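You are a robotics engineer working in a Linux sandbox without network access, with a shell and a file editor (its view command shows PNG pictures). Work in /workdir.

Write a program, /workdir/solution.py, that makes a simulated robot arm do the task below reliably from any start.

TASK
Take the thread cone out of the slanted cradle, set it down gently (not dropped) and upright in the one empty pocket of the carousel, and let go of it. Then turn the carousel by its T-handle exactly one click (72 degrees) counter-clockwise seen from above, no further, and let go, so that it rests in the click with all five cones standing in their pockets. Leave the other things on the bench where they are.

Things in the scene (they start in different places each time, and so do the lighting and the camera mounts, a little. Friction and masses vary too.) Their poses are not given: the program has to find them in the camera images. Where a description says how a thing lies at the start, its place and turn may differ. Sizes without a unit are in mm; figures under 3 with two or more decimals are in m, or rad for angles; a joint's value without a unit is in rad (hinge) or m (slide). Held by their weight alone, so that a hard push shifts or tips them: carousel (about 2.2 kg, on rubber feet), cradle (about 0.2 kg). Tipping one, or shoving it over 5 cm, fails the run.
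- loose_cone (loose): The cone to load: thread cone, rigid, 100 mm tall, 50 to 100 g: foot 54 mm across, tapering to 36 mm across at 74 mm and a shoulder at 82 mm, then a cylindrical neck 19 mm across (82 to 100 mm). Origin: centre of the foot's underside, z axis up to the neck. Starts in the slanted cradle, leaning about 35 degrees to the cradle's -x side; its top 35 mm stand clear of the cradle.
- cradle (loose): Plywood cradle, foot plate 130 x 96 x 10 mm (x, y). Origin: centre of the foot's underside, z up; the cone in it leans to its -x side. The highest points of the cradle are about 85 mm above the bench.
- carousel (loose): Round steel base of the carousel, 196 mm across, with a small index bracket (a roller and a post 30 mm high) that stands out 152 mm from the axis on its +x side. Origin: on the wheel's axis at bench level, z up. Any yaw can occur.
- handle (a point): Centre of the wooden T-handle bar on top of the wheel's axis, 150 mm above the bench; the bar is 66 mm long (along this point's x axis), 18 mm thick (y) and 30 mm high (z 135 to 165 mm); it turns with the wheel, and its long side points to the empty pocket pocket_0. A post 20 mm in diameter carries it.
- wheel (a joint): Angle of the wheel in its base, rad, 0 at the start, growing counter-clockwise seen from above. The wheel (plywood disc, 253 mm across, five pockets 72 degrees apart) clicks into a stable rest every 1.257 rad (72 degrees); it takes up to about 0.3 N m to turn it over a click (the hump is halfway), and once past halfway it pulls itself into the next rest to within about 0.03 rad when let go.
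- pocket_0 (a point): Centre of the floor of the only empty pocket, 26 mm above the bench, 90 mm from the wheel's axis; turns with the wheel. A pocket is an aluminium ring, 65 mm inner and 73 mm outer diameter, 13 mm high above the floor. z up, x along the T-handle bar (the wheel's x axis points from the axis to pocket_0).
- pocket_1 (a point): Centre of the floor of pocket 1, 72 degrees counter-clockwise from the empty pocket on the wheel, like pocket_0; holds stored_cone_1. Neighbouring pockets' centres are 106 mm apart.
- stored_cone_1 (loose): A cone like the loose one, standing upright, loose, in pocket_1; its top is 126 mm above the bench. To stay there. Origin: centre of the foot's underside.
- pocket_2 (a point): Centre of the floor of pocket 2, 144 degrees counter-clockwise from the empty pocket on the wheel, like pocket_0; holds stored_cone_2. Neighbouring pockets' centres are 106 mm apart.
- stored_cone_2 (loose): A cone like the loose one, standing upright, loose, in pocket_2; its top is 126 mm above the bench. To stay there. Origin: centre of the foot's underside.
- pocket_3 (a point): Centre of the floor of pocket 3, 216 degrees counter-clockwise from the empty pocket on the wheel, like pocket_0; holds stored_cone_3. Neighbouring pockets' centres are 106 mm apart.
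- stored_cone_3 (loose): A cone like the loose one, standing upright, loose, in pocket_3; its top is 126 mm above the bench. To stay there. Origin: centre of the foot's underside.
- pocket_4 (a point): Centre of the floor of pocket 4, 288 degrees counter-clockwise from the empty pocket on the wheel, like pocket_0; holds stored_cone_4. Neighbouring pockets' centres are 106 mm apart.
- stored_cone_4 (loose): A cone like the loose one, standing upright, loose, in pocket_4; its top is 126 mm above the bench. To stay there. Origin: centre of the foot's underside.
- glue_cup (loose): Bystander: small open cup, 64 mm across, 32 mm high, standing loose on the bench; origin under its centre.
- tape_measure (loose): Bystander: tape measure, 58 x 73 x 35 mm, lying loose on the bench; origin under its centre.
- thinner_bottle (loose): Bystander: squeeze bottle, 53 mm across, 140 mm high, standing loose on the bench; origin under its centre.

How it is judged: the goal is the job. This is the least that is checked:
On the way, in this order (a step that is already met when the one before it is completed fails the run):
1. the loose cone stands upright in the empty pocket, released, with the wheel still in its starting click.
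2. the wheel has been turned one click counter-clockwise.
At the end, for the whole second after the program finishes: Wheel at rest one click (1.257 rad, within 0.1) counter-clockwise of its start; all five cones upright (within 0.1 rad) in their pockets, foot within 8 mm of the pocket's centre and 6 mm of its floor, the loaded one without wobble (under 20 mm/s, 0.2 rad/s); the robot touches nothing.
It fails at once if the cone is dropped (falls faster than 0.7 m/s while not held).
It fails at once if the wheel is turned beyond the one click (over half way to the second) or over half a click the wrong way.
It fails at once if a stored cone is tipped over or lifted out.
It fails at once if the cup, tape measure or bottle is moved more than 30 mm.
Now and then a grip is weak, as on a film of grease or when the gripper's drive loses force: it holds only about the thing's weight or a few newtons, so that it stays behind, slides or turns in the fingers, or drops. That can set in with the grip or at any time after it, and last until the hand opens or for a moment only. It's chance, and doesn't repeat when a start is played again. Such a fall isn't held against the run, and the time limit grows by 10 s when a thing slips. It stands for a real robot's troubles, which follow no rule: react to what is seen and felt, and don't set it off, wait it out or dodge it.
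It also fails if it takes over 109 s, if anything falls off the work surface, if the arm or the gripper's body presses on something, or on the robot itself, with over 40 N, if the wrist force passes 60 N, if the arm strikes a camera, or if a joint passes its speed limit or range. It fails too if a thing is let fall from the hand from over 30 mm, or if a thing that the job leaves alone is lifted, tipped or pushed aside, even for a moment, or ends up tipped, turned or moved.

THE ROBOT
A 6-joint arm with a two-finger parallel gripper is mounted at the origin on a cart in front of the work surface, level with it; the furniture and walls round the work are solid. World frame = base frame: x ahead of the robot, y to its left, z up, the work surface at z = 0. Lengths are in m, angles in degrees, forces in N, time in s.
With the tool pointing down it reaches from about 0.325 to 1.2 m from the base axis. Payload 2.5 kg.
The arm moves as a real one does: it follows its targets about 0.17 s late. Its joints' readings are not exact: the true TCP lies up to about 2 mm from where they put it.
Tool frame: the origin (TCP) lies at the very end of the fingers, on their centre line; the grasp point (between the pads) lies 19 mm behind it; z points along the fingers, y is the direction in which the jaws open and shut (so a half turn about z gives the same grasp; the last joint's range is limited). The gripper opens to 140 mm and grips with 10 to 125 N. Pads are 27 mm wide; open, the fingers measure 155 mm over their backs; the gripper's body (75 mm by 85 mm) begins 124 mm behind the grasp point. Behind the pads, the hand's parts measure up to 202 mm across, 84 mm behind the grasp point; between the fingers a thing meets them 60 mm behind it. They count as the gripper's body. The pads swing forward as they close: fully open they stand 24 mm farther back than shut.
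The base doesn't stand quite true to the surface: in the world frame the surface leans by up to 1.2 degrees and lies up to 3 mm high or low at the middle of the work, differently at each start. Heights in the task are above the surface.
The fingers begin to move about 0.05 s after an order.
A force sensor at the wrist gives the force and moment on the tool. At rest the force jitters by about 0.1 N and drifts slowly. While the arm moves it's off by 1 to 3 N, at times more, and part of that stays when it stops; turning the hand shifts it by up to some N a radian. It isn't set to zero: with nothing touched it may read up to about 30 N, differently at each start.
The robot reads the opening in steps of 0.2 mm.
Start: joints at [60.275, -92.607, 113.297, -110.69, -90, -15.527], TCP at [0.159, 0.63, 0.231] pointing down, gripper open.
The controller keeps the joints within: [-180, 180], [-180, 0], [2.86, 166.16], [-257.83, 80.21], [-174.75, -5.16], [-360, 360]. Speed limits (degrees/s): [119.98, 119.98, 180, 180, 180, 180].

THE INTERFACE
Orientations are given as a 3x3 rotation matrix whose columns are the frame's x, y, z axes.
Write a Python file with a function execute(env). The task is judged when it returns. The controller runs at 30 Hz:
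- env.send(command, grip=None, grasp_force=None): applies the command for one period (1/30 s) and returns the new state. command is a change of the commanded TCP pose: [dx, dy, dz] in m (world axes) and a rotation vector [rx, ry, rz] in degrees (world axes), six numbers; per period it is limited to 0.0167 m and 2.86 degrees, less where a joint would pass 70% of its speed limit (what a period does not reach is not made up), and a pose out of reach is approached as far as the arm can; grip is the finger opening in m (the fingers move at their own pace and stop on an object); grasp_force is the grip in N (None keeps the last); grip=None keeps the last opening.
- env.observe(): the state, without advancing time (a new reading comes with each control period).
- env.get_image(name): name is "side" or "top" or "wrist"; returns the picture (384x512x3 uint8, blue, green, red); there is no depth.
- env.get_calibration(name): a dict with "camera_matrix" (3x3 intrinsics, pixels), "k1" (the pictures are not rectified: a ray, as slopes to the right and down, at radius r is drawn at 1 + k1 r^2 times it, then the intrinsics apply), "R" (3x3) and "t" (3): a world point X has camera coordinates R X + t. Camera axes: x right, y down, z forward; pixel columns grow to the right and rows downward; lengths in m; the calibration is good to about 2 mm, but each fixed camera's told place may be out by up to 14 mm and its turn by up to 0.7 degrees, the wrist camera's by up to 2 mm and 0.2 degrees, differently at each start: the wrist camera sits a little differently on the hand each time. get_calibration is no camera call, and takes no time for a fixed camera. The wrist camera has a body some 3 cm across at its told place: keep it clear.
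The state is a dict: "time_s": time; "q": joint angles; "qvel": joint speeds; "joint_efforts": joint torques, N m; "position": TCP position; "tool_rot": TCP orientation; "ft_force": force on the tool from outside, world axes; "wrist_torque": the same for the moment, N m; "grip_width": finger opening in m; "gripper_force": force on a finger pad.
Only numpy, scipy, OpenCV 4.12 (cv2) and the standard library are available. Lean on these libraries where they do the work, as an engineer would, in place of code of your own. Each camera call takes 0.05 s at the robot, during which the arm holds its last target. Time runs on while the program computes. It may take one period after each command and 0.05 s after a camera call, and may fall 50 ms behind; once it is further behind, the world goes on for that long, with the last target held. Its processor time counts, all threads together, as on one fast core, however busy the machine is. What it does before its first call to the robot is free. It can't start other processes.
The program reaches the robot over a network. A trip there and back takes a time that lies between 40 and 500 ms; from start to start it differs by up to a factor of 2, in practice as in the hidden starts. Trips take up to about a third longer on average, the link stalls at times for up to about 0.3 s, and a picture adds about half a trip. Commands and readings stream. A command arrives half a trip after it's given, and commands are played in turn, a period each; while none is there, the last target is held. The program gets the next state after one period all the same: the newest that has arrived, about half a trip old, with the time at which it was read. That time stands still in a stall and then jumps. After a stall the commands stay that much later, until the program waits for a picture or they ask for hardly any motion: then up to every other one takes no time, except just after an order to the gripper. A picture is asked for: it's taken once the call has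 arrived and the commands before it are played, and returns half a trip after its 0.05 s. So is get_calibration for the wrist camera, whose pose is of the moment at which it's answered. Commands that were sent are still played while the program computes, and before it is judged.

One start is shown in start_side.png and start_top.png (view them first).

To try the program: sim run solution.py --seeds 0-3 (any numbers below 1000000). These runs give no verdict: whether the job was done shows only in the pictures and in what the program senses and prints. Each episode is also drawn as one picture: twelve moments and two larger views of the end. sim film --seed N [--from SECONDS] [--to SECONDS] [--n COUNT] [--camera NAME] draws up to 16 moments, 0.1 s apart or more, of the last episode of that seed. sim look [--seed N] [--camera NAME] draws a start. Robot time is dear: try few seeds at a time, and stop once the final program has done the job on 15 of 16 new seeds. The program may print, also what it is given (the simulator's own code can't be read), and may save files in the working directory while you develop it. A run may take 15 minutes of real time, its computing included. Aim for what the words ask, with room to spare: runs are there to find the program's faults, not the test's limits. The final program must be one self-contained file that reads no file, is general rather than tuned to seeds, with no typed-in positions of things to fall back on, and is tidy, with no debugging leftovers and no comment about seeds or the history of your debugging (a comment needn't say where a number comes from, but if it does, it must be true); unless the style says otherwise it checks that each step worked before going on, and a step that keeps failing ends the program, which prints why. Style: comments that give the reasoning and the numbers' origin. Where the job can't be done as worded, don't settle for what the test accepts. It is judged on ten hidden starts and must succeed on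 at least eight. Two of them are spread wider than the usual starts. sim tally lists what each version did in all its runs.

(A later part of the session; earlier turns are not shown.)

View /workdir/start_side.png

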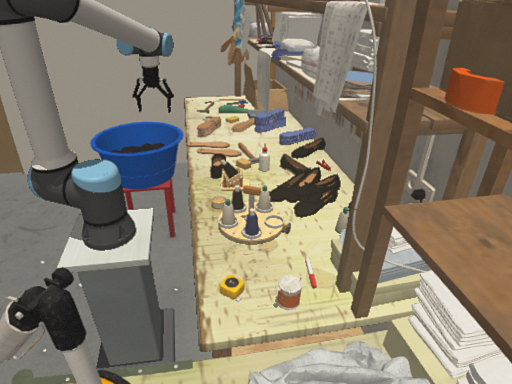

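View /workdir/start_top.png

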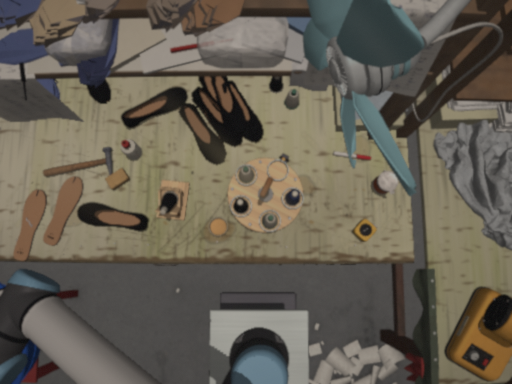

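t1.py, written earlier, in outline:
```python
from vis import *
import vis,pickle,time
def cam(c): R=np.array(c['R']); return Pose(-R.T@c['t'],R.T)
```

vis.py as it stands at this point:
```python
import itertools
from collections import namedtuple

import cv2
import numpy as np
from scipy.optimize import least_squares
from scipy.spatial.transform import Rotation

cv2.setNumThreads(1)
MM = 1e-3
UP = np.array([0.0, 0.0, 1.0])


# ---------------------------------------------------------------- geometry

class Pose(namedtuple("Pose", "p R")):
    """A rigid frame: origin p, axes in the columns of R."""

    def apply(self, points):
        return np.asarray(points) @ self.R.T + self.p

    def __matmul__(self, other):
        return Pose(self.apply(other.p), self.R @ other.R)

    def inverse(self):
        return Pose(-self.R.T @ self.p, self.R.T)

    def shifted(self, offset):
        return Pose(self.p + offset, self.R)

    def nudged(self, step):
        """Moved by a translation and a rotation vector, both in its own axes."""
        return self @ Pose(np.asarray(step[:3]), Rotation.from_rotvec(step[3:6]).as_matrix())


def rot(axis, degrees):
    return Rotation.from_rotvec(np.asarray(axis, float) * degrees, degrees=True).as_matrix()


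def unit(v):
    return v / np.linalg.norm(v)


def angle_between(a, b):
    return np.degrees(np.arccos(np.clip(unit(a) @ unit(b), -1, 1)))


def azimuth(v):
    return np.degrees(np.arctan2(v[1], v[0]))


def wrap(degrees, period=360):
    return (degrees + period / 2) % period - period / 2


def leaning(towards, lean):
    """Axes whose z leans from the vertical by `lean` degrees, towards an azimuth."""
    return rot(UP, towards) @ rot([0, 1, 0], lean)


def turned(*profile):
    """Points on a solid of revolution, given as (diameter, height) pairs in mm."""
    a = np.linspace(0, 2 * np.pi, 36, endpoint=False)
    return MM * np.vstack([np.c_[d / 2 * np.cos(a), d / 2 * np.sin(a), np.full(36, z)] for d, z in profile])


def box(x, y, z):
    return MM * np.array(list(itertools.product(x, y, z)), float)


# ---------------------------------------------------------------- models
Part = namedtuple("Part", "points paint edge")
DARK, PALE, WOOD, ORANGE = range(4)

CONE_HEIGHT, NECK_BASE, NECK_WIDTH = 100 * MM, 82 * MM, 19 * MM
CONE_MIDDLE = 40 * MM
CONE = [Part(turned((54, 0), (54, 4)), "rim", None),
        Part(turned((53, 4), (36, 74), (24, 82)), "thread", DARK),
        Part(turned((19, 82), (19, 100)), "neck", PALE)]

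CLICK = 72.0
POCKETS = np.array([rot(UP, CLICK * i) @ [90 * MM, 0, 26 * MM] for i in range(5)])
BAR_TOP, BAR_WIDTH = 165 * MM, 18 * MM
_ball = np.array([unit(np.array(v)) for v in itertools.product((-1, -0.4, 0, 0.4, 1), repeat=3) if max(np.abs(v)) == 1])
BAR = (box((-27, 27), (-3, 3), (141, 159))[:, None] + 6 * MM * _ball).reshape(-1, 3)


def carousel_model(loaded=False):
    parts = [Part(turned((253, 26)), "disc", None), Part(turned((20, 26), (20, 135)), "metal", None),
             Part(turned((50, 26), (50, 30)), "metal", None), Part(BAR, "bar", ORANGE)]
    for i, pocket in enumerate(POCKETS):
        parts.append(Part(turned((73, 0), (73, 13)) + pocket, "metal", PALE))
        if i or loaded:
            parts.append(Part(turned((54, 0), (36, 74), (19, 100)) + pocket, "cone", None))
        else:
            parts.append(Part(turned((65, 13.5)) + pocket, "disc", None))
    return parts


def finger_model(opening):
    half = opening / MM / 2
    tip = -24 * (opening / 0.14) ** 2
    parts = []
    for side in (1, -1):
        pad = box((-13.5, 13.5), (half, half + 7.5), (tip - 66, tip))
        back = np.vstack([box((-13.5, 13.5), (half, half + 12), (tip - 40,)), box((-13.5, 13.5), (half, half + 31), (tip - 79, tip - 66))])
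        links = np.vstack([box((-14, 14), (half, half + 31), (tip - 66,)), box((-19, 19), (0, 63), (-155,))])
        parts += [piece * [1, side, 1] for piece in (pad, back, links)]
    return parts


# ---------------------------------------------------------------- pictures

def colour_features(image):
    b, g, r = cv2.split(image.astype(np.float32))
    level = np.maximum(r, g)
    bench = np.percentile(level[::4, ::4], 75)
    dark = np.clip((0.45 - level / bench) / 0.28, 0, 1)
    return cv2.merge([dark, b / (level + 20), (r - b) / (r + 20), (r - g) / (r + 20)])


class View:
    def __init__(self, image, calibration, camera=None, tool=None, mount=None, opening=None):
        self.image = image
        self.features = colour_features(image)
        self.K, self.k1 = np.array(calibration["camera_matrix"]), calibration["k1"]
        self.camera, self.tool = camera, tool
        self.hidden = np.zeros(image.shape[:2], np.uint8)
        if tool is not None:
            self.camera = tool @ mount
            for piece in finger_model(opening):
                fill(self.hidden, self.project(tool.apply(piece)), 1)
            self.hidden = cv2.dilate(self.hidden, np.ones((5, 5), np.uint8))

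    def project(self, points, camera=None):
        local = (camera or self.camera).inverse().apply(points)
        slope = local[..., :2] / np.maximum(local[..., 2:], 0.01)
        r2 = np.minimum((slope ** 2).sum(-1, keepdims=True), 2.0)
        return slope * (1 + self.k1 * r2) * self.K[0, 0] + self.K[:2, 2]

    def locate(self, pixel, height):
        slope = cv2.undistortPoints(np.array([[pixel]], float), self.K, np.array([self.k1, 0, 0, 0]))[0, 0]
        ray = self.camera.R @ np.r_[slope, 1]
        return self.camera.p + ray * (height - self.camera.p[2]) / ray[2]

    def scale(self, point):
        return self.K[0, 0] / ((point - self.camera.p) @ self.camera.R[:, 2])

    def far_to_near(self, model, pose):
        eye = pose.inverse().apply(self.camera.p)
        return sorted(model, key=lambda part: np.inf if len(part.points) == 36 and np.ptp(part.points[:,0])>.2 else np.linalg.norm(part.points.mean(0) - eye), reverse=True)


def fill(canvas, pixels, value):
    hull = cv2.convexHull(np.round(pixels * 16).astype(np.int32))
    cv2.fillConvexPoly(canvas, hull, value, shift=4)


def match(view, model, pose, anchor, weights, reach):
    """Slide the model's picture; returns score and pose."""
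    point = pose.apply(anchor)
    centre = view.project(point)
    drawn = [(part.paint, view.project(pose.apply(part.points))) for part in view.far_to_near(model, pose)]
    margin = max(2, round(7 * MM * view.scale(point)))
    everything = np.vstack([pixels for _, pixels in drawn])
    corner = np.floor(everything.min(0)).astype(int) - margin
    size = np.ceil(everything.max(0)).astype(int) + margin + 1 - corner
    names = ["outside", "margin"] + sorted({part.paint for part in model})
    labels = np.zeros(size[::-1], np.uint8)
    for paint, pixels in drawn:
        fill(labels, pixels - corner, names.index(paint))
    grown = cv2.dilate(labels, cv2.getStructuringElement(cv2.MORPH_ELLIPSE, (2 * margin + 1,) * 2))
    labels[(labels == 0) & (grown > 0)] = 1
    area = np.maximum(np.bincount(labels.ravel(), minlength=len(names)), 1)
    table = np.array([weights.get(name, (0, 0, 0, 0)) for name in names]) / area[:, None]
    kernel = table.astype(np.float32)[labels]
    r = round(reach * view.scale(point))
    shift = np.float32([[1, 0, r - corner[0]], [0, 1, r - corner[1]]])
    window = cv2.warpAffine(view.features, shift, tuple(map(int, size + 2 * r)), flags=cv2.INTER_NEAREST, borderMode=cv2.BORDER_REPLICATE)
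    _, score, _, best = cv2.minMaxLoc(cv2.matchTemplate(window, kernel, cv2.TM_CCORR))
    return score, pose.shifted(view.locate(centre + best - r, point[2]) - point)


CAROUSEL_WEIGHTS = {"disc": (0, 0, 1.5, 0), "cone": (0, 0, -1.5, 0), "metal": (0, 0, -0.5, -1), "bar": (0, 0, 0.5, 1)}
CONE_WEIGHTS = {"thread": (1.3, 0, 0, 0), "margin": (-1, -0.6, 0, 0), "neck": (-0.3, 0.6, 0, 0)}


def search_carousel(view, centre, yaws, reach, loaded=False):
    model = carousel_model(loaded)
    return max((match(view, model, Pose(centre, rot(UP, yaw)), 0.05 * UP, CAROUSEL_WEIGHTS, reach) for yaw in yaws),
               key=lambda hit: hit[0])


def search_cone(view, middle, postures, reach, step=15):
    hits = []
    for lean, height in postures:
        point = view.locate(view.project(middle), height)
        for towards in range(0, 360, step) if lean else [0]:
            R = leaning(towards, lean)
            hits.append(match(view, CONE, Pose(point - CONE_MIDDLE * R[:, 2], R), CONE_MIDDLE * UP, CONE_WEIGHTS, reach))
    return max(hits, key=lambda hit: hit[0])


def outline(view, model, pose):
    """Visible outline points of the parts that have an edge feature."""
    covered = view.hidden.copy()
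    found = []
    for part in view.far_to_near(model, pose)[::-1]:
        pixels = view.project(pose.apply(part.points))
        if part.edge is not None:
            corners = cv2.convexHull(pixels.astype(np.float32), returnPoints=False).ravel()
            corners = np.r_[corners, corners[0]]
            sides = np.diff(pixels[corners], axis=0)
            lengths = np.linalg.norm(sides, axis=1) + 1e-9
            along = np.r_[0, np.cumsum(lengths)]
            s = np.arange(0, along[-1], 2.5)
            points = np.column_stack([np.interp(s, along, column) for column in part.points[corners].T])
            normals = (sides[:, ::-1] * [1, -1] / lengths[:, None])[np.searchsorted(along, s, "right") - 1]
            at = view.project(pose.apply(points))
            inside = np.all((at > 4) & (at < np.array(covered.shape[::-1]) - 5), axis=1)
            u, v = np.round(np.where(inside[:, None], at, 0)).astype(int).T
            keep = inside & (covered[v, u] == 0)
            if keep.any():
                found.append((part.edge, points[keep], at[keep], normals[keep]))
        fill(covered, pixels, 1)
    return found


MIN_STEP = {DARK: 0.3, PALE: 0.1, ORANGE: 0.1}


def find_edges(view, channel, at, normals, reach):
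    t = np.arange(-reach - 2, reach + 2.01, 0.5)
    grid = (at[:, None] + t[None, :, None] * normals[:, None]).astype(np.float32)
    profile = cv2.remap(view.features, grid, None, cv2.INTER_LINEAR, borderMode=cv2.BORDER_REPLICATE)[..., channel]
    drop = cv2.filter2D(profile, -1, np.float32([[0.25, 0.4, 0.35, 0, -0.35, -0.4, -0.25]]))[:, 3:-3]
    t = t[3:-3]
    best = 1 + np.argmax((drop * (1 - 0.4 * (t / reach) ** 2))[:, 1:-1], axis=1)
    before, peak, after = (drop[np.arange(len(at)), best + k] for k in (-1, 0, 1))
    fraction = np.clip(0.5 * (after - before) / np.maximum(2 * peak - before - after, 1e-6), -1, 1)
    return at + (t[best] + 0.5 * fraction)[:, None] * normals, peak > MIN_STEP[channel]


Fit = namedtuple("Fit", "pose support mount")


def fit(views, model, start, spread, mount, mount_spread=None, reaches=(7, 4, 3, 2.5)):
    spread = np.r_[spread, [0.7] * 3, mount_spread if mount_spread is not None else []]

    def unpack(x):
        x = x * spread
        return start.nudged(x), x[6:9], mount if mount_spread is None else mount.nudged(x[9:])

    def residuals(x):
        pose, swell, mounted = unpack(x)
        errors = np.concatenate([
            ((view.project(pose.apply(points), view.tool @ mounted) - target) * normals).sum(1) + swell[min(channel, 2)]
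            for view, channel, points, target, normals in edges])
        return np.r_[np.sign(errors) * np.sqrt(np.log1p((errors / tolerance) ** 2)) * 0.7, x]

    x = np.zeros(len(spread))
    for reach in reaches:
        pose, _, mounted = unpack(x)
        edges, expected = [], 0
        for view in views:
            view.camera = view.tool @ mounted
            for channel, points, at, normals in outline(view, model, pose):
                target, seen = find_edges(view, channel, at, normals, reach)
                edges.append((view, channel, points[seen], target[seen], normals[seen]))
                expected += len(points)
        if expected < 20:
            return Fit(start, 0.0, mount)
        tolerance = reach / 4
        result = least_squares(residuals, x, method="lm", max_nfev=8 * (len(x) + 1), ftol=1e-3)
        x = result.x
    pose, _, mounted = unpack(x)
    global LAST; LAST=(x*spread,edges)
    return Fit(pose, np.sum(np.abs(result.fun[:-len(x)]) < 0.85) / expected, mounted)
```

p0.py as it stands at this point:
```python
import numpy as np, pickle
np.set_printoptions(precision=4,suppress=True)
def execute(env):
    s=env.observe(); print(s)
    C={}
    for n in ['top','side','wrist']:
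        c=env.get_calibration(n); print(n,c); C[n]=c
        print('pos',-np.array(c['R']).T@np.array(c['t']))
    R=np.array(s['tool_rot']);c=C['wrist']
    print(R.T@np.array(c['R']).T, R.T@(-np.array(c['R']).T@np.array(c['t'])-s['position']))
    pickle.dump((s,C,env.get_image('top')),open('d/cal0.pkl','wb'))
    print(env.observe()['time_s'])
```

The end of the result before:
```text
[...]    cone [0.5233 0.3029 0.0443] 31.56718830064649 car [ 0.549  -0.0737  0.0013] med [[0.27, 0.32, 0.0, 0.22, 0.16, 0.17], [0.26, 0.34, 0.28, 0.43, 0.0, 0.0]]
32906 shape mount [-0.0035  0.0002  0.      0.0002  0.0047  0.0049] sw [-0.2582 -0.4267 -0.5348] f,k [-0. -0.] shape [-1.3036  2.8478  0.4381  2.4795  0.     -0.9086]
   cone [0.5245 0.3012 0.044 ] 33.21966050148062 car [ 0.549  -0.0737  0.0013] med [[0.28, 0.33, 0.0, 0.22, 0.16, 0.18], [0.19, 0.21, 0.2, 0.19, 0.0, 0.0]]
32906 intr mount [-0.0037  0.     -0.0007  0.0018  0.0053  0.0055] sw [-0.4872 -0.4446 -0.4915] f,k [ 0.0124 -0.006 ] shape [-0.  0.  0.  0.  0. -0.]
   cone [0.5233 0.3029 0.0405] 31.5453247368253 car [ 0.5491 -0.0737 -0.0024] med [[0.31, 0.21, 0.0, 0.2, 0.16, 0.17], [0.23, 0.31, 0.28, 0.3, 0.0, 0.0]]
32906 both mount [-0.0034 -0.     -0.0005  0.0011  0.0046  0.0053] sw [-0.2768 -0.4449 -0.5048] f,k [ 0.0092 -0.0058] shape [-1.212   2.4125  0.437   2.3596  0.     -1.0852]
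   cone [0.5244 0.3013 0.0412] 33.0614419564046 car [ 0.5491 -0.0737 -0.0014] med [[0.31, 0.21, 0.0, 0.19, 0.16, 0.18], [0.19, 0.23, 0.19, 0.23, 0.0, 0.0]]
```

```bash
cd /workdir; python3 - <<'E'
s=open('vis.py').read()
s=s.replace("turned((54, 0), (54, 4))","turned((54, 0), (52, 7))").replace("turned((53, 4), (36, 74), (24, 82))","turned((52, 7), (36.5, 74), (27, 82))")
s=s.replace("def colour_features(image):","def colour_features(image, dark_below):").replace("dark = np.clip((0.45 - level / bench) / 0.28, 0, 1)","dark = np.clip((dark_below - level / bench) / (dark_below - 0.17), 0, 1)")
s=s.replace("colour_features(image)\n","colour_features(image, 0.9 if tool is None else 0.45)\n")
s=s.replace('''{"disc": (0, 0, 1.5, 0), "cone": (0, 0, -1.5, 0), "metal": (0, 0, -0.5, -1), "bar": (0, 0, 0.5, 1)}''','''{"disc": (-1, 0, 2, 0), "cone": (0.6, 0, -2, 0), "metal": (0, 0, -0.3, -0.5), "bar": (0, 0, 0.3, 0.5)}''')
s=s.replace('''"margin": (-1, -0.6, 0, 0)''','''"margin": (-1, -0.6, 0, 0)''')
open('vis.py','w').write(s)
E
cat > t3.py <<'E'
from t1 import *
_,C,_=pickle.load(open('d/cal0.pkl','rb'));c=C['top']
def cone_candidates(view,car):
    dark=view.features[...,DARK].copy()
    px=view.scale(car.p)
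    blob=cv2.GaussianBlur(dark,(0,0),.014*px)-cv2.GaussianBlur(dark,(0,0),.035*px)
    pk=np.argwhere((blob==cv2.dilate(blob,np.ones((9,9))))&(blob>.08))[:,::-1]
    pk=sorted(pk,key=lambda p:-blob[p[1],p[0]])
    P=[view.locate(p,.075) for p in pk]
    return [p for p in P if .15<np.linalg.norm((p-car.p)[:2])<.65]
ims=[]
for s in range(48):
    t=time.time()
    v=View(cv2.imread(f'd/top_{s}.png'),c,cam(c))
    sc,car=search_carousel(v,v.locate((256,192),0),range(0,360,12),0.4)
    sc,car=search_carousel(v,car.p,range(0,360,6),0.03)
    t1=time.time()-t
    cand=cone_candidates(v,car)
    vis.CONE_WEIGHTS={"thread": (1.3, 0, 0, 0), "margin": (-1, -0.6, 0, 2), "neck": (-0.3, 0.6, 0, -2)}
    H=sorted([search_cone(v,p,[(35,.075)],.012,20) for p in cand[:25]],key=lambda h:-h[0])
    print(s,round(sc,2),car.p[:2],round(azimuth(car.R[:,0])),len(cand),[(round(h[0],2),h[1].p[:2].round(2).tolist(),round(azimuth(h[1].R[:,2]))) for h in H[:2]],round(t1,2),round(time.time()-t,2))
    im=v.image.copy()
    pt=lambda p:tuple(v.project(p).round().astype(int))
    cv2.line(im,pt(car.apply(.026*UP)),pt(car.apply(POCKETS[0])),(0,0,255));cv2.line(im,pt(H[0][1].p),pt(H[0][1].apply(.1*UP)),(0,255,0))
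    ims.append(im[110:270,110:360])
cv2.imwrite('d/m.png',np.vstack([np.hstack(ims[i*8:i*8+8]) for i in range(6)]))
E
OMP_NUM_THREADS=1 python3 t3.py
```

View /workdir/d/m.png

```text
0 0.85 [ 0.5438 -0.1036] -174 75 [(1.13, [0.54, 0.28], 180), (0.83, [0.73, 0.02], -40)] 0.88 1.64
1 0.85 [ 0.5675 -0.0026] 162 81 [(1.1, [0.56, 0.34], 140), (0.93, [0.08, 0.08], -160)] 0.82 1.49
2 0.83 [ 0.5506 -0.0841] -144 85 [(1.09, [0.5, 0.2], 100), (0.96, [-0.08, 0.11], -60)] 0.82 1.61
3 0.82 [ 0.5406 -0.097 ] 30 82 [(1.14, [0.51, 0.25], 120), (0.94, [0.11, -0.02], 180)] 0.99 1.73
4 0.78 [ 0.5441 -0.0514] -150 79 [(1.09, [0.51, 0.33], 120), (0.98, [0.03, 0.09], -120)] 0.81 1.56
5 0.76 [ 0.5575 -0.0254] -78 81 [(1.14, [0.52, 0.19], 100), (0.97, [0.45, 0.57], -20)] 0.97 1.81
6 0.58 [ 0.5572 -0.0744] -48 84 [(1.02, [-0.07, 0.15], -80), (0.9, [0.08, 0.1], 180)] 0.99 1.75
7 0.78 [0.5676 0.0039] -96 79 [(1.17, [0.64, 0.38], 180), (0.96, [0.09, 0.09], -140)] 0.8 1.55
8 0.79 [0.5344 0.0009] 108 87 [(1.06, [0.53, 0.26], 160), (0.96, [0.74, -0.36], 0)] 0.86 1.61
9 0.77 [ 0.5638 -0.1007] 96 89 [(1.05, [0.54, 0.22], 160), (1.02, [-0.08, 0.11], -60)] 0.87 1.65
10 0.67 [ 0.5739 -0.0681] -126 75 [(0.92, [0.48, 0.24], 160), (0.81, [0.93, -0.01], 140)] 0.89 1.57
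11 0.81 [ 0.5111 -0.0672] -168 83 [(1.08, [0.48, 0.2], 120), (0.86, [0.03, -0.06], 100)] 0.8 1.49
12 0.76 [ 0.5377 -0.0056] -114 86 [(1.05, [0.63, 0.35], 160), (1.0, [0.1, 0.01], 160)] 0.8 1.53
13 0.65 [ 0.5807 -0.0322] -84 72 [(0.96, [0.54, 0.23], 140), (0.83, [0.08, 0.07], -120)] 0.84 1.53
14 0.84 [ 0.5473 -0.0775] 132 78 [(1.06, [0.62, 0.32], 140), (0.88, [0.05, 0.07], -140)] 0.85 1.56
15 0.39 [ 0.6814 -0.3707] 120 78 [(0.7, [0.93, -0.05], -140), (0.68, [0.73, 0.03], -40)] 0.86 1.64
16 0.79 [ 0.5572 -0.0744] -54 85 [(1.0, [0.54, 0.16], 160), (0.96, [-0.07, 0.11], -80)] 0.94 2.03
17 0.62 [ 0.5771 -0.1042] -48 79 [(0.84, [0.47, 0.22], 160), (0.77, [0.07, 0.07], 180)] 0.84 1.57
18 0.8 [ 0.5441 -0.0481] -150 82 [(1.07, [0.56, 0.31], 160), (0.88, [0.47, 0.56], -40)] 0.91 1.97
19 0.67 [ 0.541  -0.0089] -156 74 [(0.87, [0.55, 0.3], 140), (0.84, [0.1, -0.01], 160)] 1.01 1.91
20 0.68 [ 0.5408 -0.0513] 6 72 [(1.13, [0.46, 0.22], 180), (0.94, [-0.08, 0.12], -60)] 0.89 1.61
21 0.45 [ 0.6065 -0.2899] 84 92 [(0.9, [0.05, -0.02], 180), (0.89, [0.13, -0.72], -20)] 0.87 1.58
22 0.71 [ 0.5241 -0.0999] 54 90 [(0.96, [0.6, 0.36], 180), (0.9, [0.04, 0.08], 180)] 0.89 1.81
23 0.81 [ 0.5608 -0.0254] -138 80 [(1.09, [0.58, 0.29], 140), (0.83, [0.74, 0.05], -40)] 0.89 1.66
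24 0.43 [ 0.6471 -0.3419] 84 85 [(1.03, [0.54, 0.17], 120), (0.93, [0.06, -0.07], 100)] 0.88 1.63
25 0.58 [ 0.5372 -0.1035] -48 82 [(0.84, [-0.07, 0.14], -80), (0.77, [0.09, 0.1], -140)] 0.84 1.63
26 0.7 [ 0.5439 -0.084 ] 78 75 [(1.03, [0.65, 0.33], 140), (0.88, [0.07, 0.09], -160)] 0.98 1.73
27 0.83 [ 0.5672 -0.0648] -66 82 [(1.12, [0.53, 0.23], 120), (0.99, [0.12, 0.02], 180)] 1.02 1.96
28 0.9 [0.5609 0.0007] -168 82 [(1.15, [0.54, 0.2], 180), (0.95, [0.1, -0.0], 160)] 1.02 2.04
29 0.78 [ 0.5111 -0.0639] -84 77 [(1.17, [0.41, 0.22], 160), (0.89, [0.45, 0.57], -20)] 1.17 2.15
30 0.78 [ 0.5473 -0.0743] 30 85 [(0.9, [-0.06, 0.12], -80), (0.89, [0.11, -0.0], 180)] 1.05 2.02
31 0.85 [ 0.5638 -0.1007] -12 89 [(1.05, [0.75, -0.35], -120), (1.03, [0.55, 0.17], 140)] 1.11 2.1
32 0.79 [ 0.5276 -0.0414] -66 83 [(1.17, [0.49, 0.26], 140), (1.06, [0.1, 0.04], -160)] 0.95 1.81
33 0.77 [ 0.5209 -0.0673] -90 80 [(1.06, [0.58, 0.29], 140), (1.02, [0.05, 0.07], -140)] 0.96 1.83
34 0.41 [ 0.6574 -0.3156] 90 83 [(0.86, [0.53, 0.27], 160), (0.7, [0.09, -0.06], 160)] 0.98 1.89
35 0.36 [ 0.6437 -0.3687] 120 71 [(0.88, [0.16, -0.74], -20), (0.77, [0.56, 0.24], 160)] 1.12 1.94
36 0.64 [ 0.5208 -0.0869] -36 89 [(0.89, [0.53, 0.27], 160), (0.88, [0.45, 0.56], -20)] 1.13 2.19
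37 0.82 [ 0.5441 -0.0514] 72 82 [(1.16, [0.48, 0.15], 120), (0.93, [0.08, -0.03], 180)] 1.35 2.45
38 0.65 [ 0.5306 -0.1001] 48 79 [(0.92, [0.51, 0.27], 140), (0.78, [0.03, 0.07], 180)] 1.18 2.22
39 0.77 [ 0.5606 -0.0679] -72 81 [(1.14, [0.48, 0.2], 160), (0.95, [0.47, 0.56], -40)] 1.18 2.19
40 0.71 [ 0.5474 -0.0612] -162 85 [(0.95, [0.53, 0.26], 140), (0.9, [0.05, -0.06], 120)] 1.18 2.16
41 0.6 [ 0.5442 -0.0285] 114 73 [(0.98, [0.59, 0.31], 140), (0.9, [0.04, 0.09], -120)] 1.42 2.36
42 0.59 [ 0.5374 -0.0611] 72 92 [(0.8, [0.5, 0.28], 160), (0.77, [0.05, 0.1], 180)] 1.1 2.06
43 0.82 [ 0.5637 -0.1138] 120 82 [(1.19, [0.47, 0.26], 140), (0.88, [0.06, 0.08], -100)] 1.34 2.44
44 0.83 [ 0.5339 -0.1001] 168 84 [(1.01, [0.63, 0.32], 160), (0.93, [0.05, 0.08], -100)] 1.18 2.21
45 0.86 [ 0.5375 -0.0513] 114 89 [(1.04, [0.55, 0.29], 160), (0.84, [0.72, 0.04], -40)] 1.15 2.09
46 0.83 [ 0.5803 -0.1207] 42 78 [(1.17, [0.76, -0.39], -20), (1.11, [0.51, 0.2], 180)] 1.17 2.25
47 0.79 [ 0.5673 -0.0451] -144 83 [(1.14, [0.6, 0.26], 160), (0.9, [0.45, 0.57], -20)] 1.07 2.0
```

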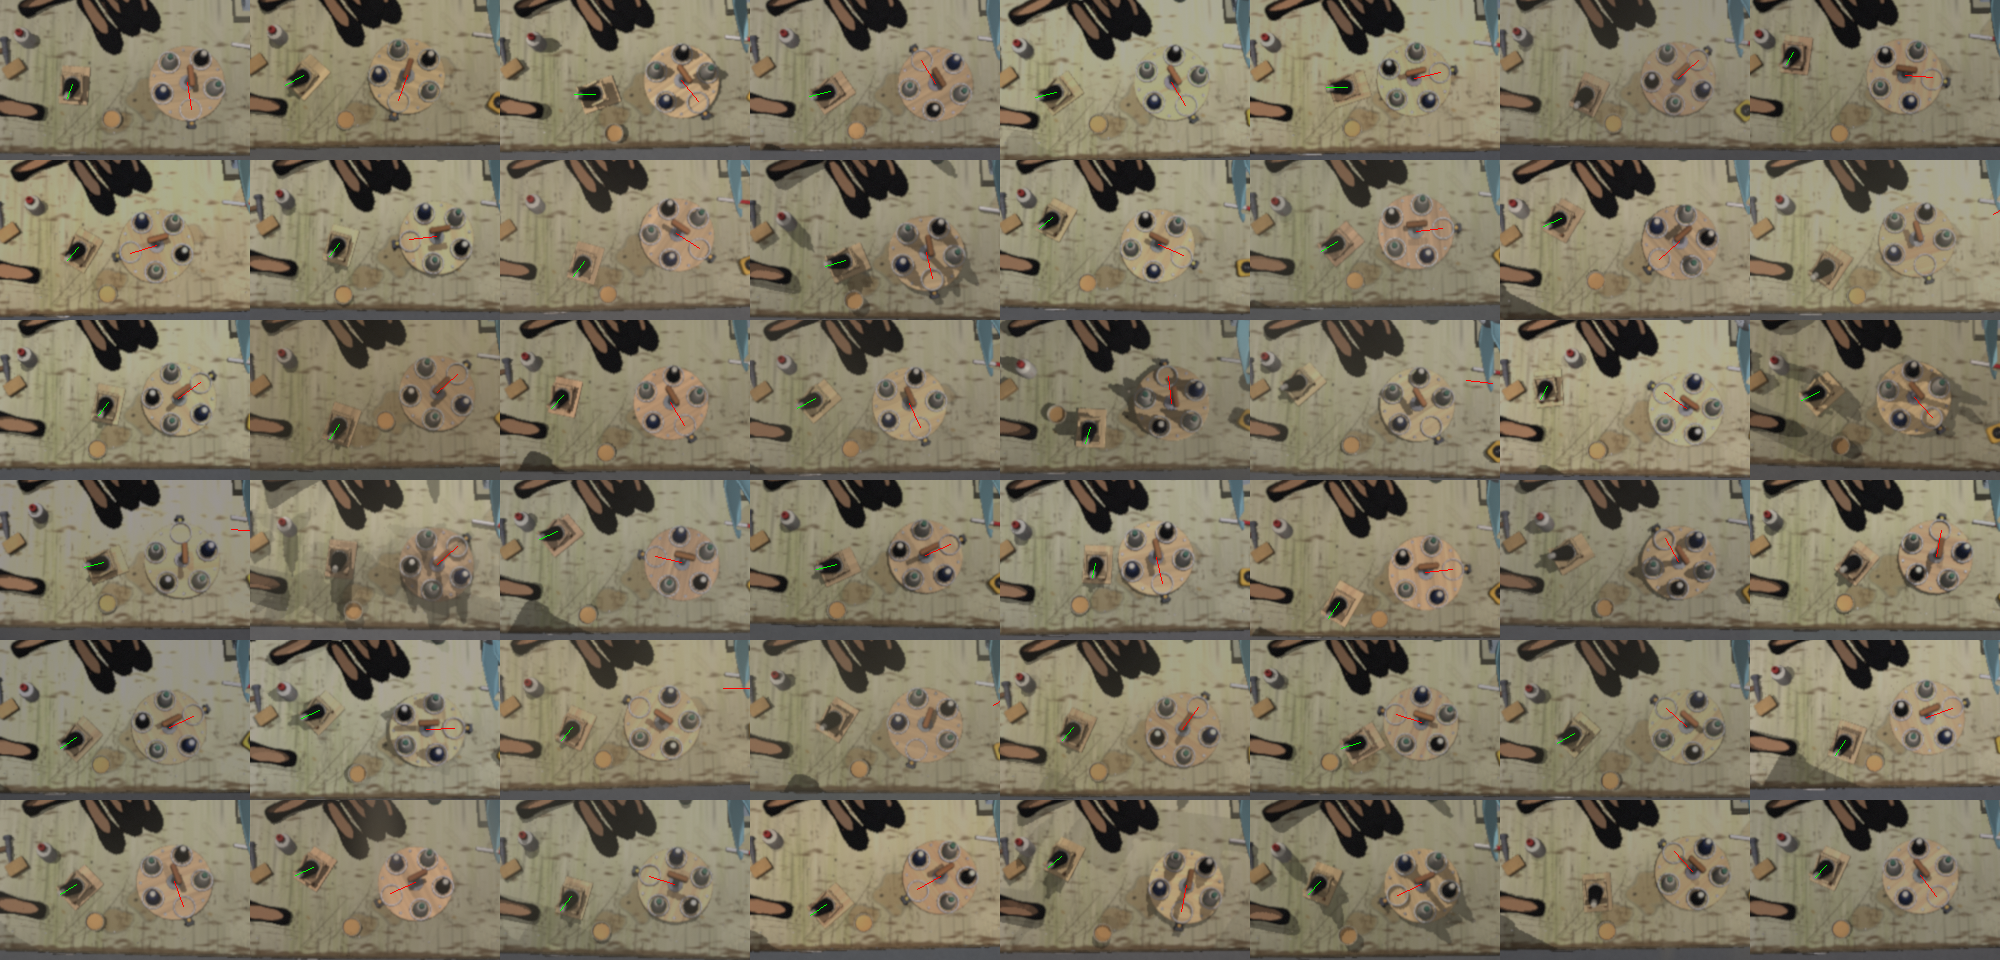

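```bash
cd /workdir; cat > t4.py <<'E'
from t1 import *
_,C,_=pickle.load(open('d/cal0.pkl','rb'));c=C['top']
def carousel_blobs(view):
    step=.005;g=np.arange(-.5,.5,step);c0=view.locate(view.K[:2,2],.06)
    pts=c0+np.dstack([*np.meshgrid(g,g),np.zeros((len(g),)*2)])
    plan=cv2.remap(np.log(cv2.cvtColor(view.image,cv2.COLOR_BGR2GRAY)+np.float32(20)),view.project(pts).astype(np.float32),None,cv2.INTER_LINEAR,borderMode=cv2.BORDER_REPLICATE)
    blob=cv2.GaussianBlur(plan,(0,0),.025/step)-cv2.GaussianBlur(plan,(0,0),.012/step)
    best=[]
    for yaw in range(0,360,6):
        at=[np.roll(blob,-np.round((rot(UP,yaw)@p)[1::-1]/step).astype(int),(0,1)) for p in POCKETS]
        gap=[np.roll(blob,-np.round((rot(UP,yaw+36)@p)[1::-1]/step).astype(int),(0,1)) for p in POCKETS]
        s=np.min(at[1:],0)-np.max(gap+at[:1],0)
        best.append(s)
    best=np.array(best);m=best.max(0);i=np.unravel_index(m.argmax(),m.shape)
    far=np.linalg.norm(pts-pts[i],axis=2)>.08
    return m[i],m[far].max(),pts[i],6*best[:,i[0],i[1]].argmax()
def cone_candidates(view,car):
    dark=view.features[...,DARK].copy()
    px=view.scale(car)
    blob=cv2.GaussianBlur(dark,(0,0),.014*px)-cv2.GaussianBlur(dark,(0,0),.035*px)
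    pk=np.argwhere((blob==cv2.dilate(blob,np.ones((9,9))))&(blob>.08))[:,::-1]
    pk=sorted(pk,key=lambda p:-blob[p[1],p[0]])
    P=[view.locate(p,.075) for p in pk]
    return [p for p in P if .15<np.linalg.norm((p-car)[:2])<.65 and p[0]>.3]
for s in range(48):
    t=time.time()
    v=View(cv2.imread(f'd/top_{s}.png'),c,cam(c))
    a,b,p,yaw=carousel_blobs(v);t1=time.time()-t
    cand=cone_candidates(v,p)
    vis.CONE_WEIGHTS={"thread": (1.3, 0, -1, 0), "margin": (-1, -0.6, 1.5, 2), "neck": (-0.3, 0.6, -.5, -2)}
    H=sorted([search_cone(v,p,[(35,.075)],.012,20) for p in cand[:25]],key=lambda h:-h[0])
    print(s,round(a,3),round(b,3),p[:2],wrap(yaw),len(cand),[(round(h[0],2),h[1].p[:2].round(2).tolist(),round(azimuth(h[1].R[:,2]))) for h in H[:2]],round(t1,2),round(time.time()-t,2))
E
OMP_NUM_THREADS=1 python3 t4.py;  for s in 6 15 17 20 21 24 25 30 34 35 36 42; do p=$(sim look --seed $s --camera wrist | awk '{print $2}'); mv $p d/w_$s.png; done; python3 -c "
import cv2,numpy as np
ims=[cv2.imread(f'd/w_{s}.png') for s in [6,15,17,20,21,24,25,30,34,35,36,42]]
cv2.imwrite('d/m.png',np.vstack([np.hstack(ims[i*4:i*4+4]) for i in range(3)]))"
```

View /workdir/d/m.png

```text
0 0.181 0.155 [ 0.5262 -0.0932] -174.0 51 [(1.42, [0.54, 0.28], 180), (0.93, [0.82, 0.2], 20)] 0.16 1.2
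1 0.269 0.191 [0.5562 0.0068] 162.0 60 [(1.35, [0.56, 0.34], 140), (1.13, [0.51, -0.5], 20)] 0.12 1.32
2 0.221 0.202 [ 0.5412 -0.0932] -150.0 53 [(1.32, [0.5, 0.2], 100), (0.95, [0.74, 0.04], -20)] 0.11 1.35
3 0.169 0.16 [ 0.5262 -0.0982] 30.0 51 [(1.41, [0.51, 0.25], 120), (0.94, [0.83, 0.21], 20)] 0.14 1.24
4 0.274 0.173 [ 0.5312 -0.0432] -150.0 49 [(1.32, [0.51, 0.32], 120), (1.07, [0.42, 0.58], 0)] 0.15 1.21
5 0.226 0.181 [ 0.5462 -0.0182] -78.0 60 [(1.39, [0.52, 0.19], 100), (1.12, [0.45, 0.58], -20)] 0.12 1.39
6 0.187 0.131 [ 0.5412 -0.0732] -48.0 57 [(1.04, [0.51, 0.23], 160), (0.93, [0.49, 0.58], -20)] 0.13 1.29
7 0.251 0.208 [0.5562 0.0018] -96.0 52 [(1.47, [0.64, 0.38], 180), (1.01, [0.46, 0.6], 0)] 0.11 1.25
8 0.211 0.186 [ 0.5212 -0.0032] 102.0 49 [(1.32, [0.53, 0.26], 160), (1.11, [0.44, 0.59], -20)] 0.13 1.28
9 0.295 0.215 [ 0.5512 -0.0982] 96.0 65 [(1.31, [0.54, 0.22], 160), (1.03, [0.47, 0.55], 0)] 0.14 1.34
10 0.167 0.135 [ 0.5612 -0.0632] -126.0 51 [(1.09, [0.48, 0.24], 160), (0.92, [0.93, -0.01], 140)] 0.11 1.28
11 0.15 0.143 [0.9712 0.1168] 36.0 61 [(1.34, [0.48, 0.2], 120), (1.01, [0.86, 0.54], 40)] 0.12 1.19
12 0.27 0.178 [ 0.5262 -0.0082] -114.0 55 [(1.3, [0.63, 0.34], 160), (1.04, [0.48, 0.58], -20)] 0.09 1.03
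13 0.154 0.134 [ 0.5712 -0.0282] -84.0 50 [(1.12, [0.54, 0.23], 140), (0.79, [0.47, 0.56], 0)] 0.1 1.08
14 0.208 0.153 [ 0.5462 -0.0632] 132.0 48 [(1.31, [0.62, 0.31], 140), (1.0, [0.43, 0.58], -20)] 0.1 1.08
15 0.238 0.176 [ 0.5462 -0.0232] -162.0 52 [(1.04, [0.46, 0.25], 140), (0.8, [0.46, 0.58], -20)] 0.1 1.15
16 0.265 0.17 [ 0.5412 -0.0682] -54.0 63 [(1.26, [0.54, 0.16], 160), (1.07, [0.47, 0.57], -20)] 0.1 1.2
17 0.202 0.167 [ 0.5612 -0.1032] -48.0 52 [(0.99, [0.47, 0.22], 160), (0.86, [0.53, -0.54], 40)] 0.09 1.25
18 0.197 0.175 [ 0.5312 -0.0382] -150.0 56 [(1.34, [0.56, 0.31], 160), (1.01, [0.47, 0.56], -40)] 0.1 1.2
19 0.229 0.175 [ 0.5262 -0.0082] -156.0 50 [(1.01, [0.55, 0.3], 140), (0.9, [0.92, -0.03], 140)] 0.12 1.21
20 0.157 0.112 [ 0.5462 -0.0382] 6.0 48 [(1.43, [0.46, 0.22], 180), (1.03, [0.46, 0.6], -20)] 0.1 1.22
21 0.269 0.125 [ 0.5312 -0.0282] -144.0 54 [(0.86, [0.62, 0.35], 140), (0.79, [0.75, -0.39], 120)] 0.09 0.99
22 0.219 0.15 [ 0.5112 -0.0982] 54.0 51 [(1.19, [0.6, 0.36], 180), (0.94, [0.87, 0.27], 100)] 0.09 1.13
23 0.184 0.138 [0.1512 0.1018] 102.0 31 [(1.35, [0.58, 0.29], 140), (0.94, [0.74, 0.05], -20)] 0.09 1.07
24 0.24 0.235 [0.9112 0.4418] -30.0 62 [(1.23, [0.54, 0.17], 120), (1.06, [0.48, 0.57], -20)] 0.09 0.99
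25 0.14 0.139 [0.8812 0.0068] 174.0 62 [(1.0, [0.53, -0.49], 40), (0.95, [0.9, 0.56], 40)] 0.09 1.1
26 0.161 0.16 [0.8862 0.4518] -30.0 56 [(1.21, [0.65, 0.33], 140), (1.0, [0.46, 0.58], -20)] 0.1 1.12
27 0.258 0.185 [ 0.5562 -0.0532] -66.0 64 [(1.37, [0.53, 0.23], 120), (1.06, [0.49, 0.59], -20)] 0.09 1.13
28 0.325 0.231 [0.5512 0.0068] -168.0 58 [(1.46, [0.54, 0.2], 180), (1.13, [0.56, -0.49], 40)] 0.11 1.16
29 0.206 0.173 [ 0.5062 -0.0632] -84.0 48 [(1.45, [0.41, 0.22], 160), (1.03, [0.45, 0.57], -20)] 0.09 1.06
30 0.2 0.139 [ 0.5362 -0.0632] 30.0 60 [(1.07, [0.58, 0.28], 120), (1.07, [0.54, -0.51], 40)] 0.09 1.1
31 0.335 0.197 [ 0.5512 -0.0882] -12.0 66 [(1.3, [0.55, 0.17], 140), (1.23, [0.57, -0.5], 40)] 0.09 1.13
32 0.223 0.181 [ 0.5212 -0.0382] -66.0 57 [(1.41, [0.49, 0.26], 140), (1.07, [0.46, 0.59], -20)] 0.1 1.09
33 0.209 0.143 [ 0.5112 -0.0582] -90.0 47 [(1.32, [0.58, 0.29], 140), (1.09, [0.44, 0.56], -20)] 0.1 1.07
34 0.182 0.158 [ 0.5312 -0.0232] 54.0 56 [(1.0, [0.53, 0.27], 160), (0.88, [0.51, -0.51], 40)] 0.11 1.26
35 0.154 0.149 [ 0.5312 -0.0582] 156.0 51 [(0.9, [0.56, 0.24], 160), (0.78, [0.47, -0.5], 20)] 0.12 1.22
36 0.214 0.186 [ 0.5062 -0.0832] -36.0 46 [(1.05, [0.53, 0.27], 160), (0.97, [0.45, 0.56], -20)] 0.1 1.15
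37 0.194 0.159 [ 0.5312 -0.0532] 72.0 56 [(1.41, [0.48, 0.15], 120), (1.09, [0.47, -0.51], 20)] 0.12 1.17
38 0.204 0.189 [ 0.5212 -0.0982] 48.0 44 [(1.06, [0.51, 0.27], 140), (0.75, [0.86, 0.26], 80)] 0.11 1.27
39 0.184 0.155 [ 0.5512 -0.0632] -66.0 56 [(1.41, [0.48, 0.2], 160), (1.09, [0.47, 0.56], -40)] 0.11 1.28
40 0.214 0.213 [0.9062 0.4068] 30.0 63 [(1.12, [0.53, 0.26], 140), (0.91, [0.77, 0.92], -60)] 0.11 1.28
41 0.228 0.168 [ 0.5312 -0.0282] 114.0 44 [(1.17, [0.59, 0.31], 140), (0.99, [0.44, 0.58], -20)] 0.11 1.25
42 0.23 0.183 [ 0.5262 -0.0632] 72.0 58 [(0.96, [0.5, 0.28], 160), (0.77, [0.46, 0.59], -20)] 0.09 1.07
43 0.231 0.168 [ 0.5612 -0.1032] 120.0 57 [(1.47, [0.47, 0.26], 140), (1.02, [0.5, -0.51], 20)] 0.11 1.03
44 0.265 0.165 [ 0.5162 -0.0882] 174.0 58 [(1.29, [0.63, 0.32], 160), (1.04, [0.49, -0.52], 40)] 0.08 1.03
45 0.199 0.158 [0.9612 0.3068] 36.0 62 [(1.34, [0.55, 0.28], 160), (1.07, [0.86, 0.55], 60)] 0.09 1.04
46 0.204 0.203 [ 0.8112 -0.4482] 48.0 53 [(1.16, [0.66, -0.16], 140), (0.93, [0.6, -0.54], 40)] 0.11 1.11
47 0.268 0.19 [ 0.5512 -0.0482] -138.0 56 [(1.42, [0.6, 0.26], 160), (1.01, [0.45, 0.56], 0)] 0.1 1.09
```

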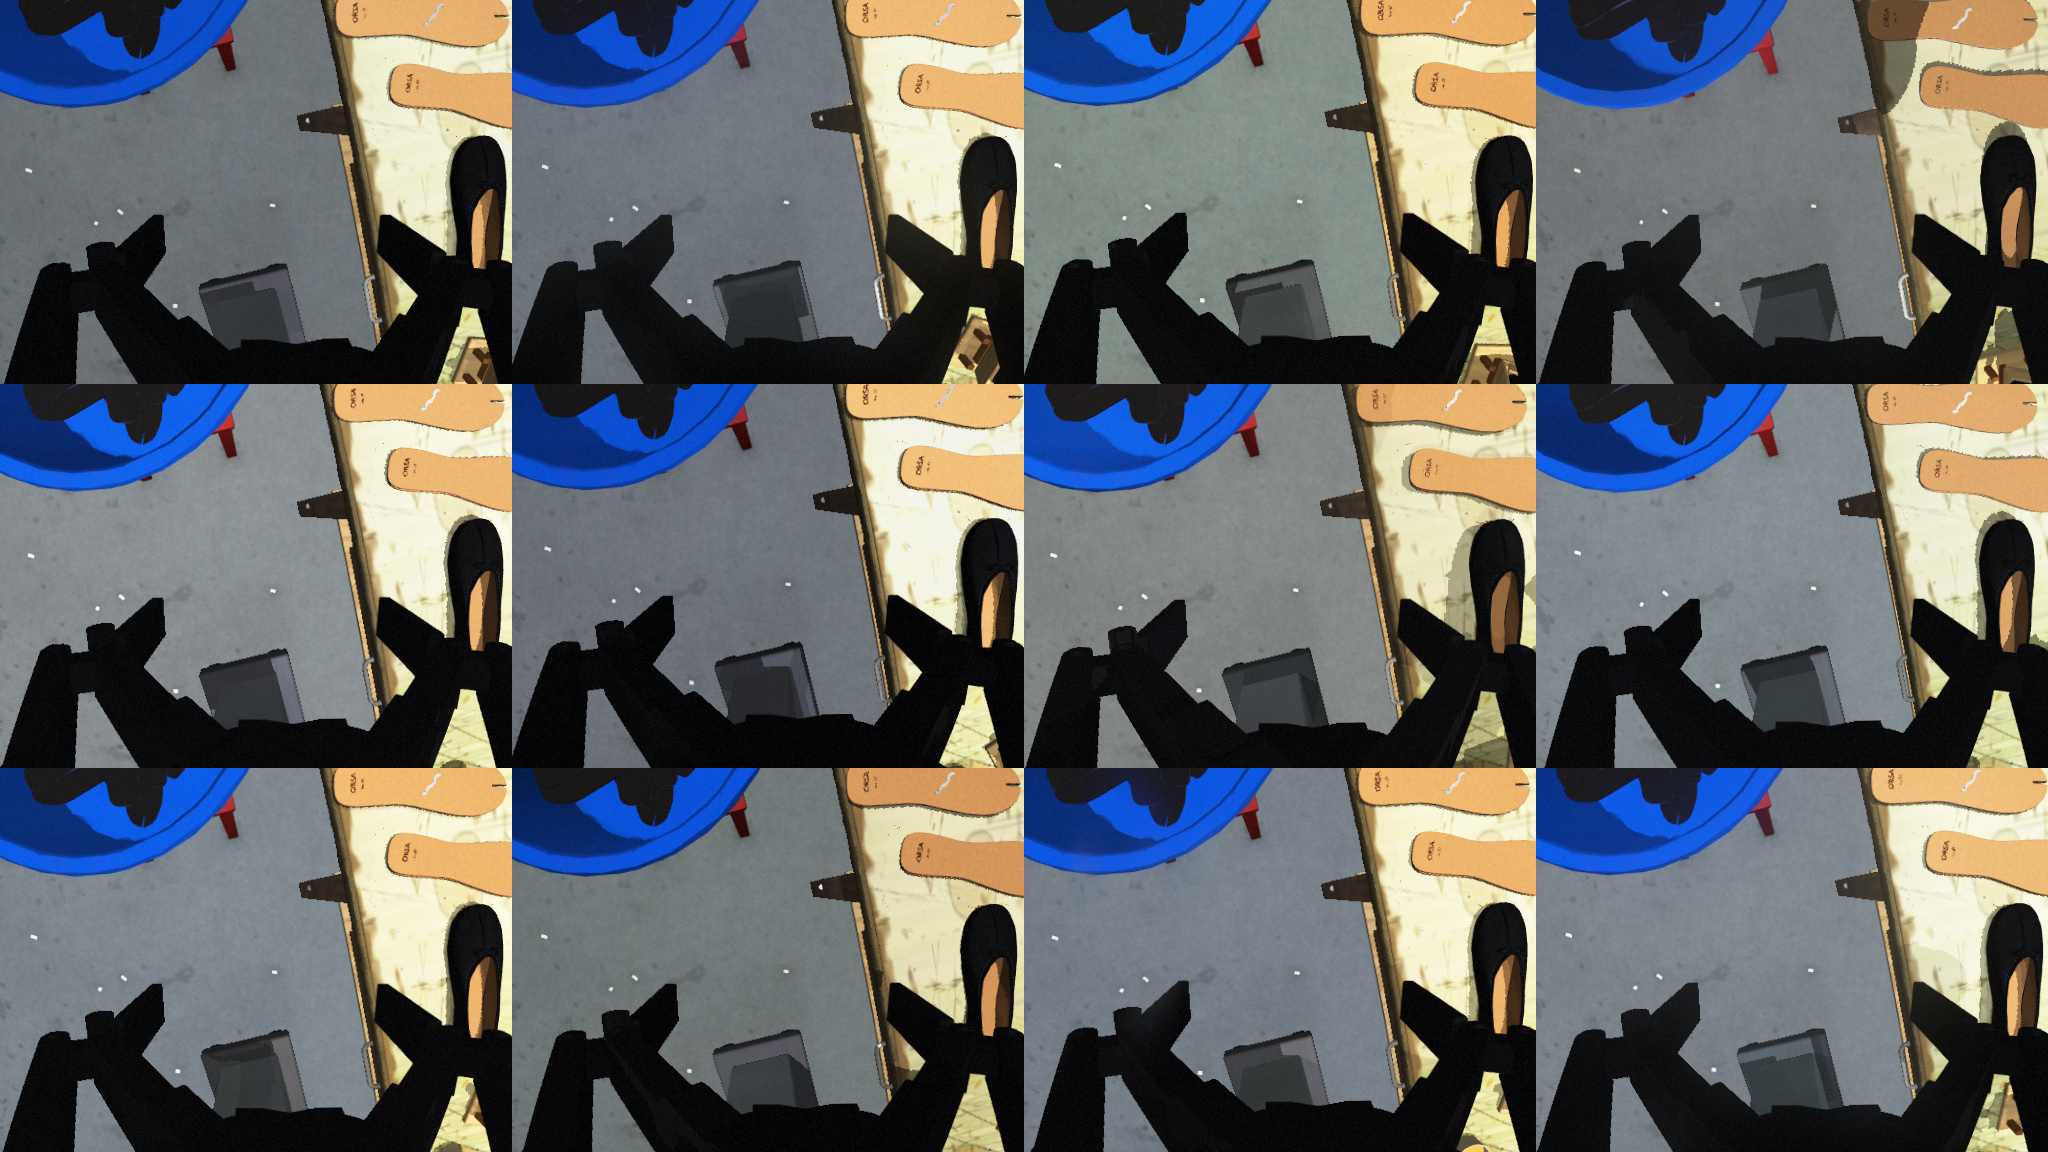

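```bash
cd /workdir; cat > t5.py <<'E'
from t1 import *
_,C,_=pickle.load(open('d/cal0.pkl','rb'));c=C['top']
def carousel_blobs(view,ww,wo):
    step=.005;g=np.arange(-.4,.4,step);c0=view.locate(view.K[:2,2],.06)
    pts=c0+np.dstack([*np.meshgrid(g,g),np.zeros((len(g),)*2)])
    f=view.features[...,WOOD]*ww-view.features[...,DARK]*wo
    plan=cv2.remap(f,view.project(pts).astype(np.float32),None,cv2.INTER_LINEAR,borderMode=cv2.BORDER_REPLICATE)
    blob=cv2.GaussianBlur(plan,(0,0),.01/step)
    best=[]
    for yaw in range(0,360,6):
        at=[np.roll(blob,-np.round((rot(UP,yaw)@p)[1::-1]/step).astype(int),(0,1)) for p in POCKETS]
        gap=[np.roll(blob,-np.round((rot(UP,yaw+36)@p*1.1)[1::-1]/step).astype(int),(0,1)) for p in POCKETS]
        best.append(np.min(gap+at[:1],0)-np.max(at[1:],0))
    best=np.array(best);m=best.max(0);i=np.unravel_index(m.argmax(),m.shape)
    true=np.linalg.norm((pts-[.54,-.05,0])[...,:2],axis=2)<.12
    return m[true].max(),m[~true].max()
V=[View(cv2.imread(f'd/top_{s}.png'),c,cam(c)) for s in range(48)]
for ww,wo in [(1,0),(1,.25),(1,.5),(1,1),(0,1)]:
    r=np.array([carousel_blobs(v,ww,wo) for v in V]);print(ww,wo,np.sort(r[:,0]/r[:,1])[:8],np.argsort(r[:,0]/r[:,1])[:4],r.mean(0))
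E
OMP_NUM_THREADS=1 python3 t5.py
```

```text
1 0 [1.2419 2.0015 2.2851 2.6589 2.9052 2.9162 3.0667 3.2845] [22 24 26 43] [0.161  0.0379]
1 0.25 [1.425  1.6468 1.7217 1.7706 1.8346 1.8524 1.9466 2.0022] [22  4 28 44] [0.2419 0.0963]
1 0.5 [1.4183 1.5254 1.601  1.7033 1.8104 1.8433 1.8436 1.9426] [ 5 22 21 28] [0.3183 0.1397]
1 1 [1.3224 1.3967 1.4046 1.4215 1.5079 1.5429 1.5546 1.6116] [25 21  5 32] [0.4835 0.2533]
0 1 [0.8153 0.8262 0.8865 0.9491 1.0559 1.0899 1.1341 1.152 ] [23 39 25 32] [0.3394 0.219 ]
```

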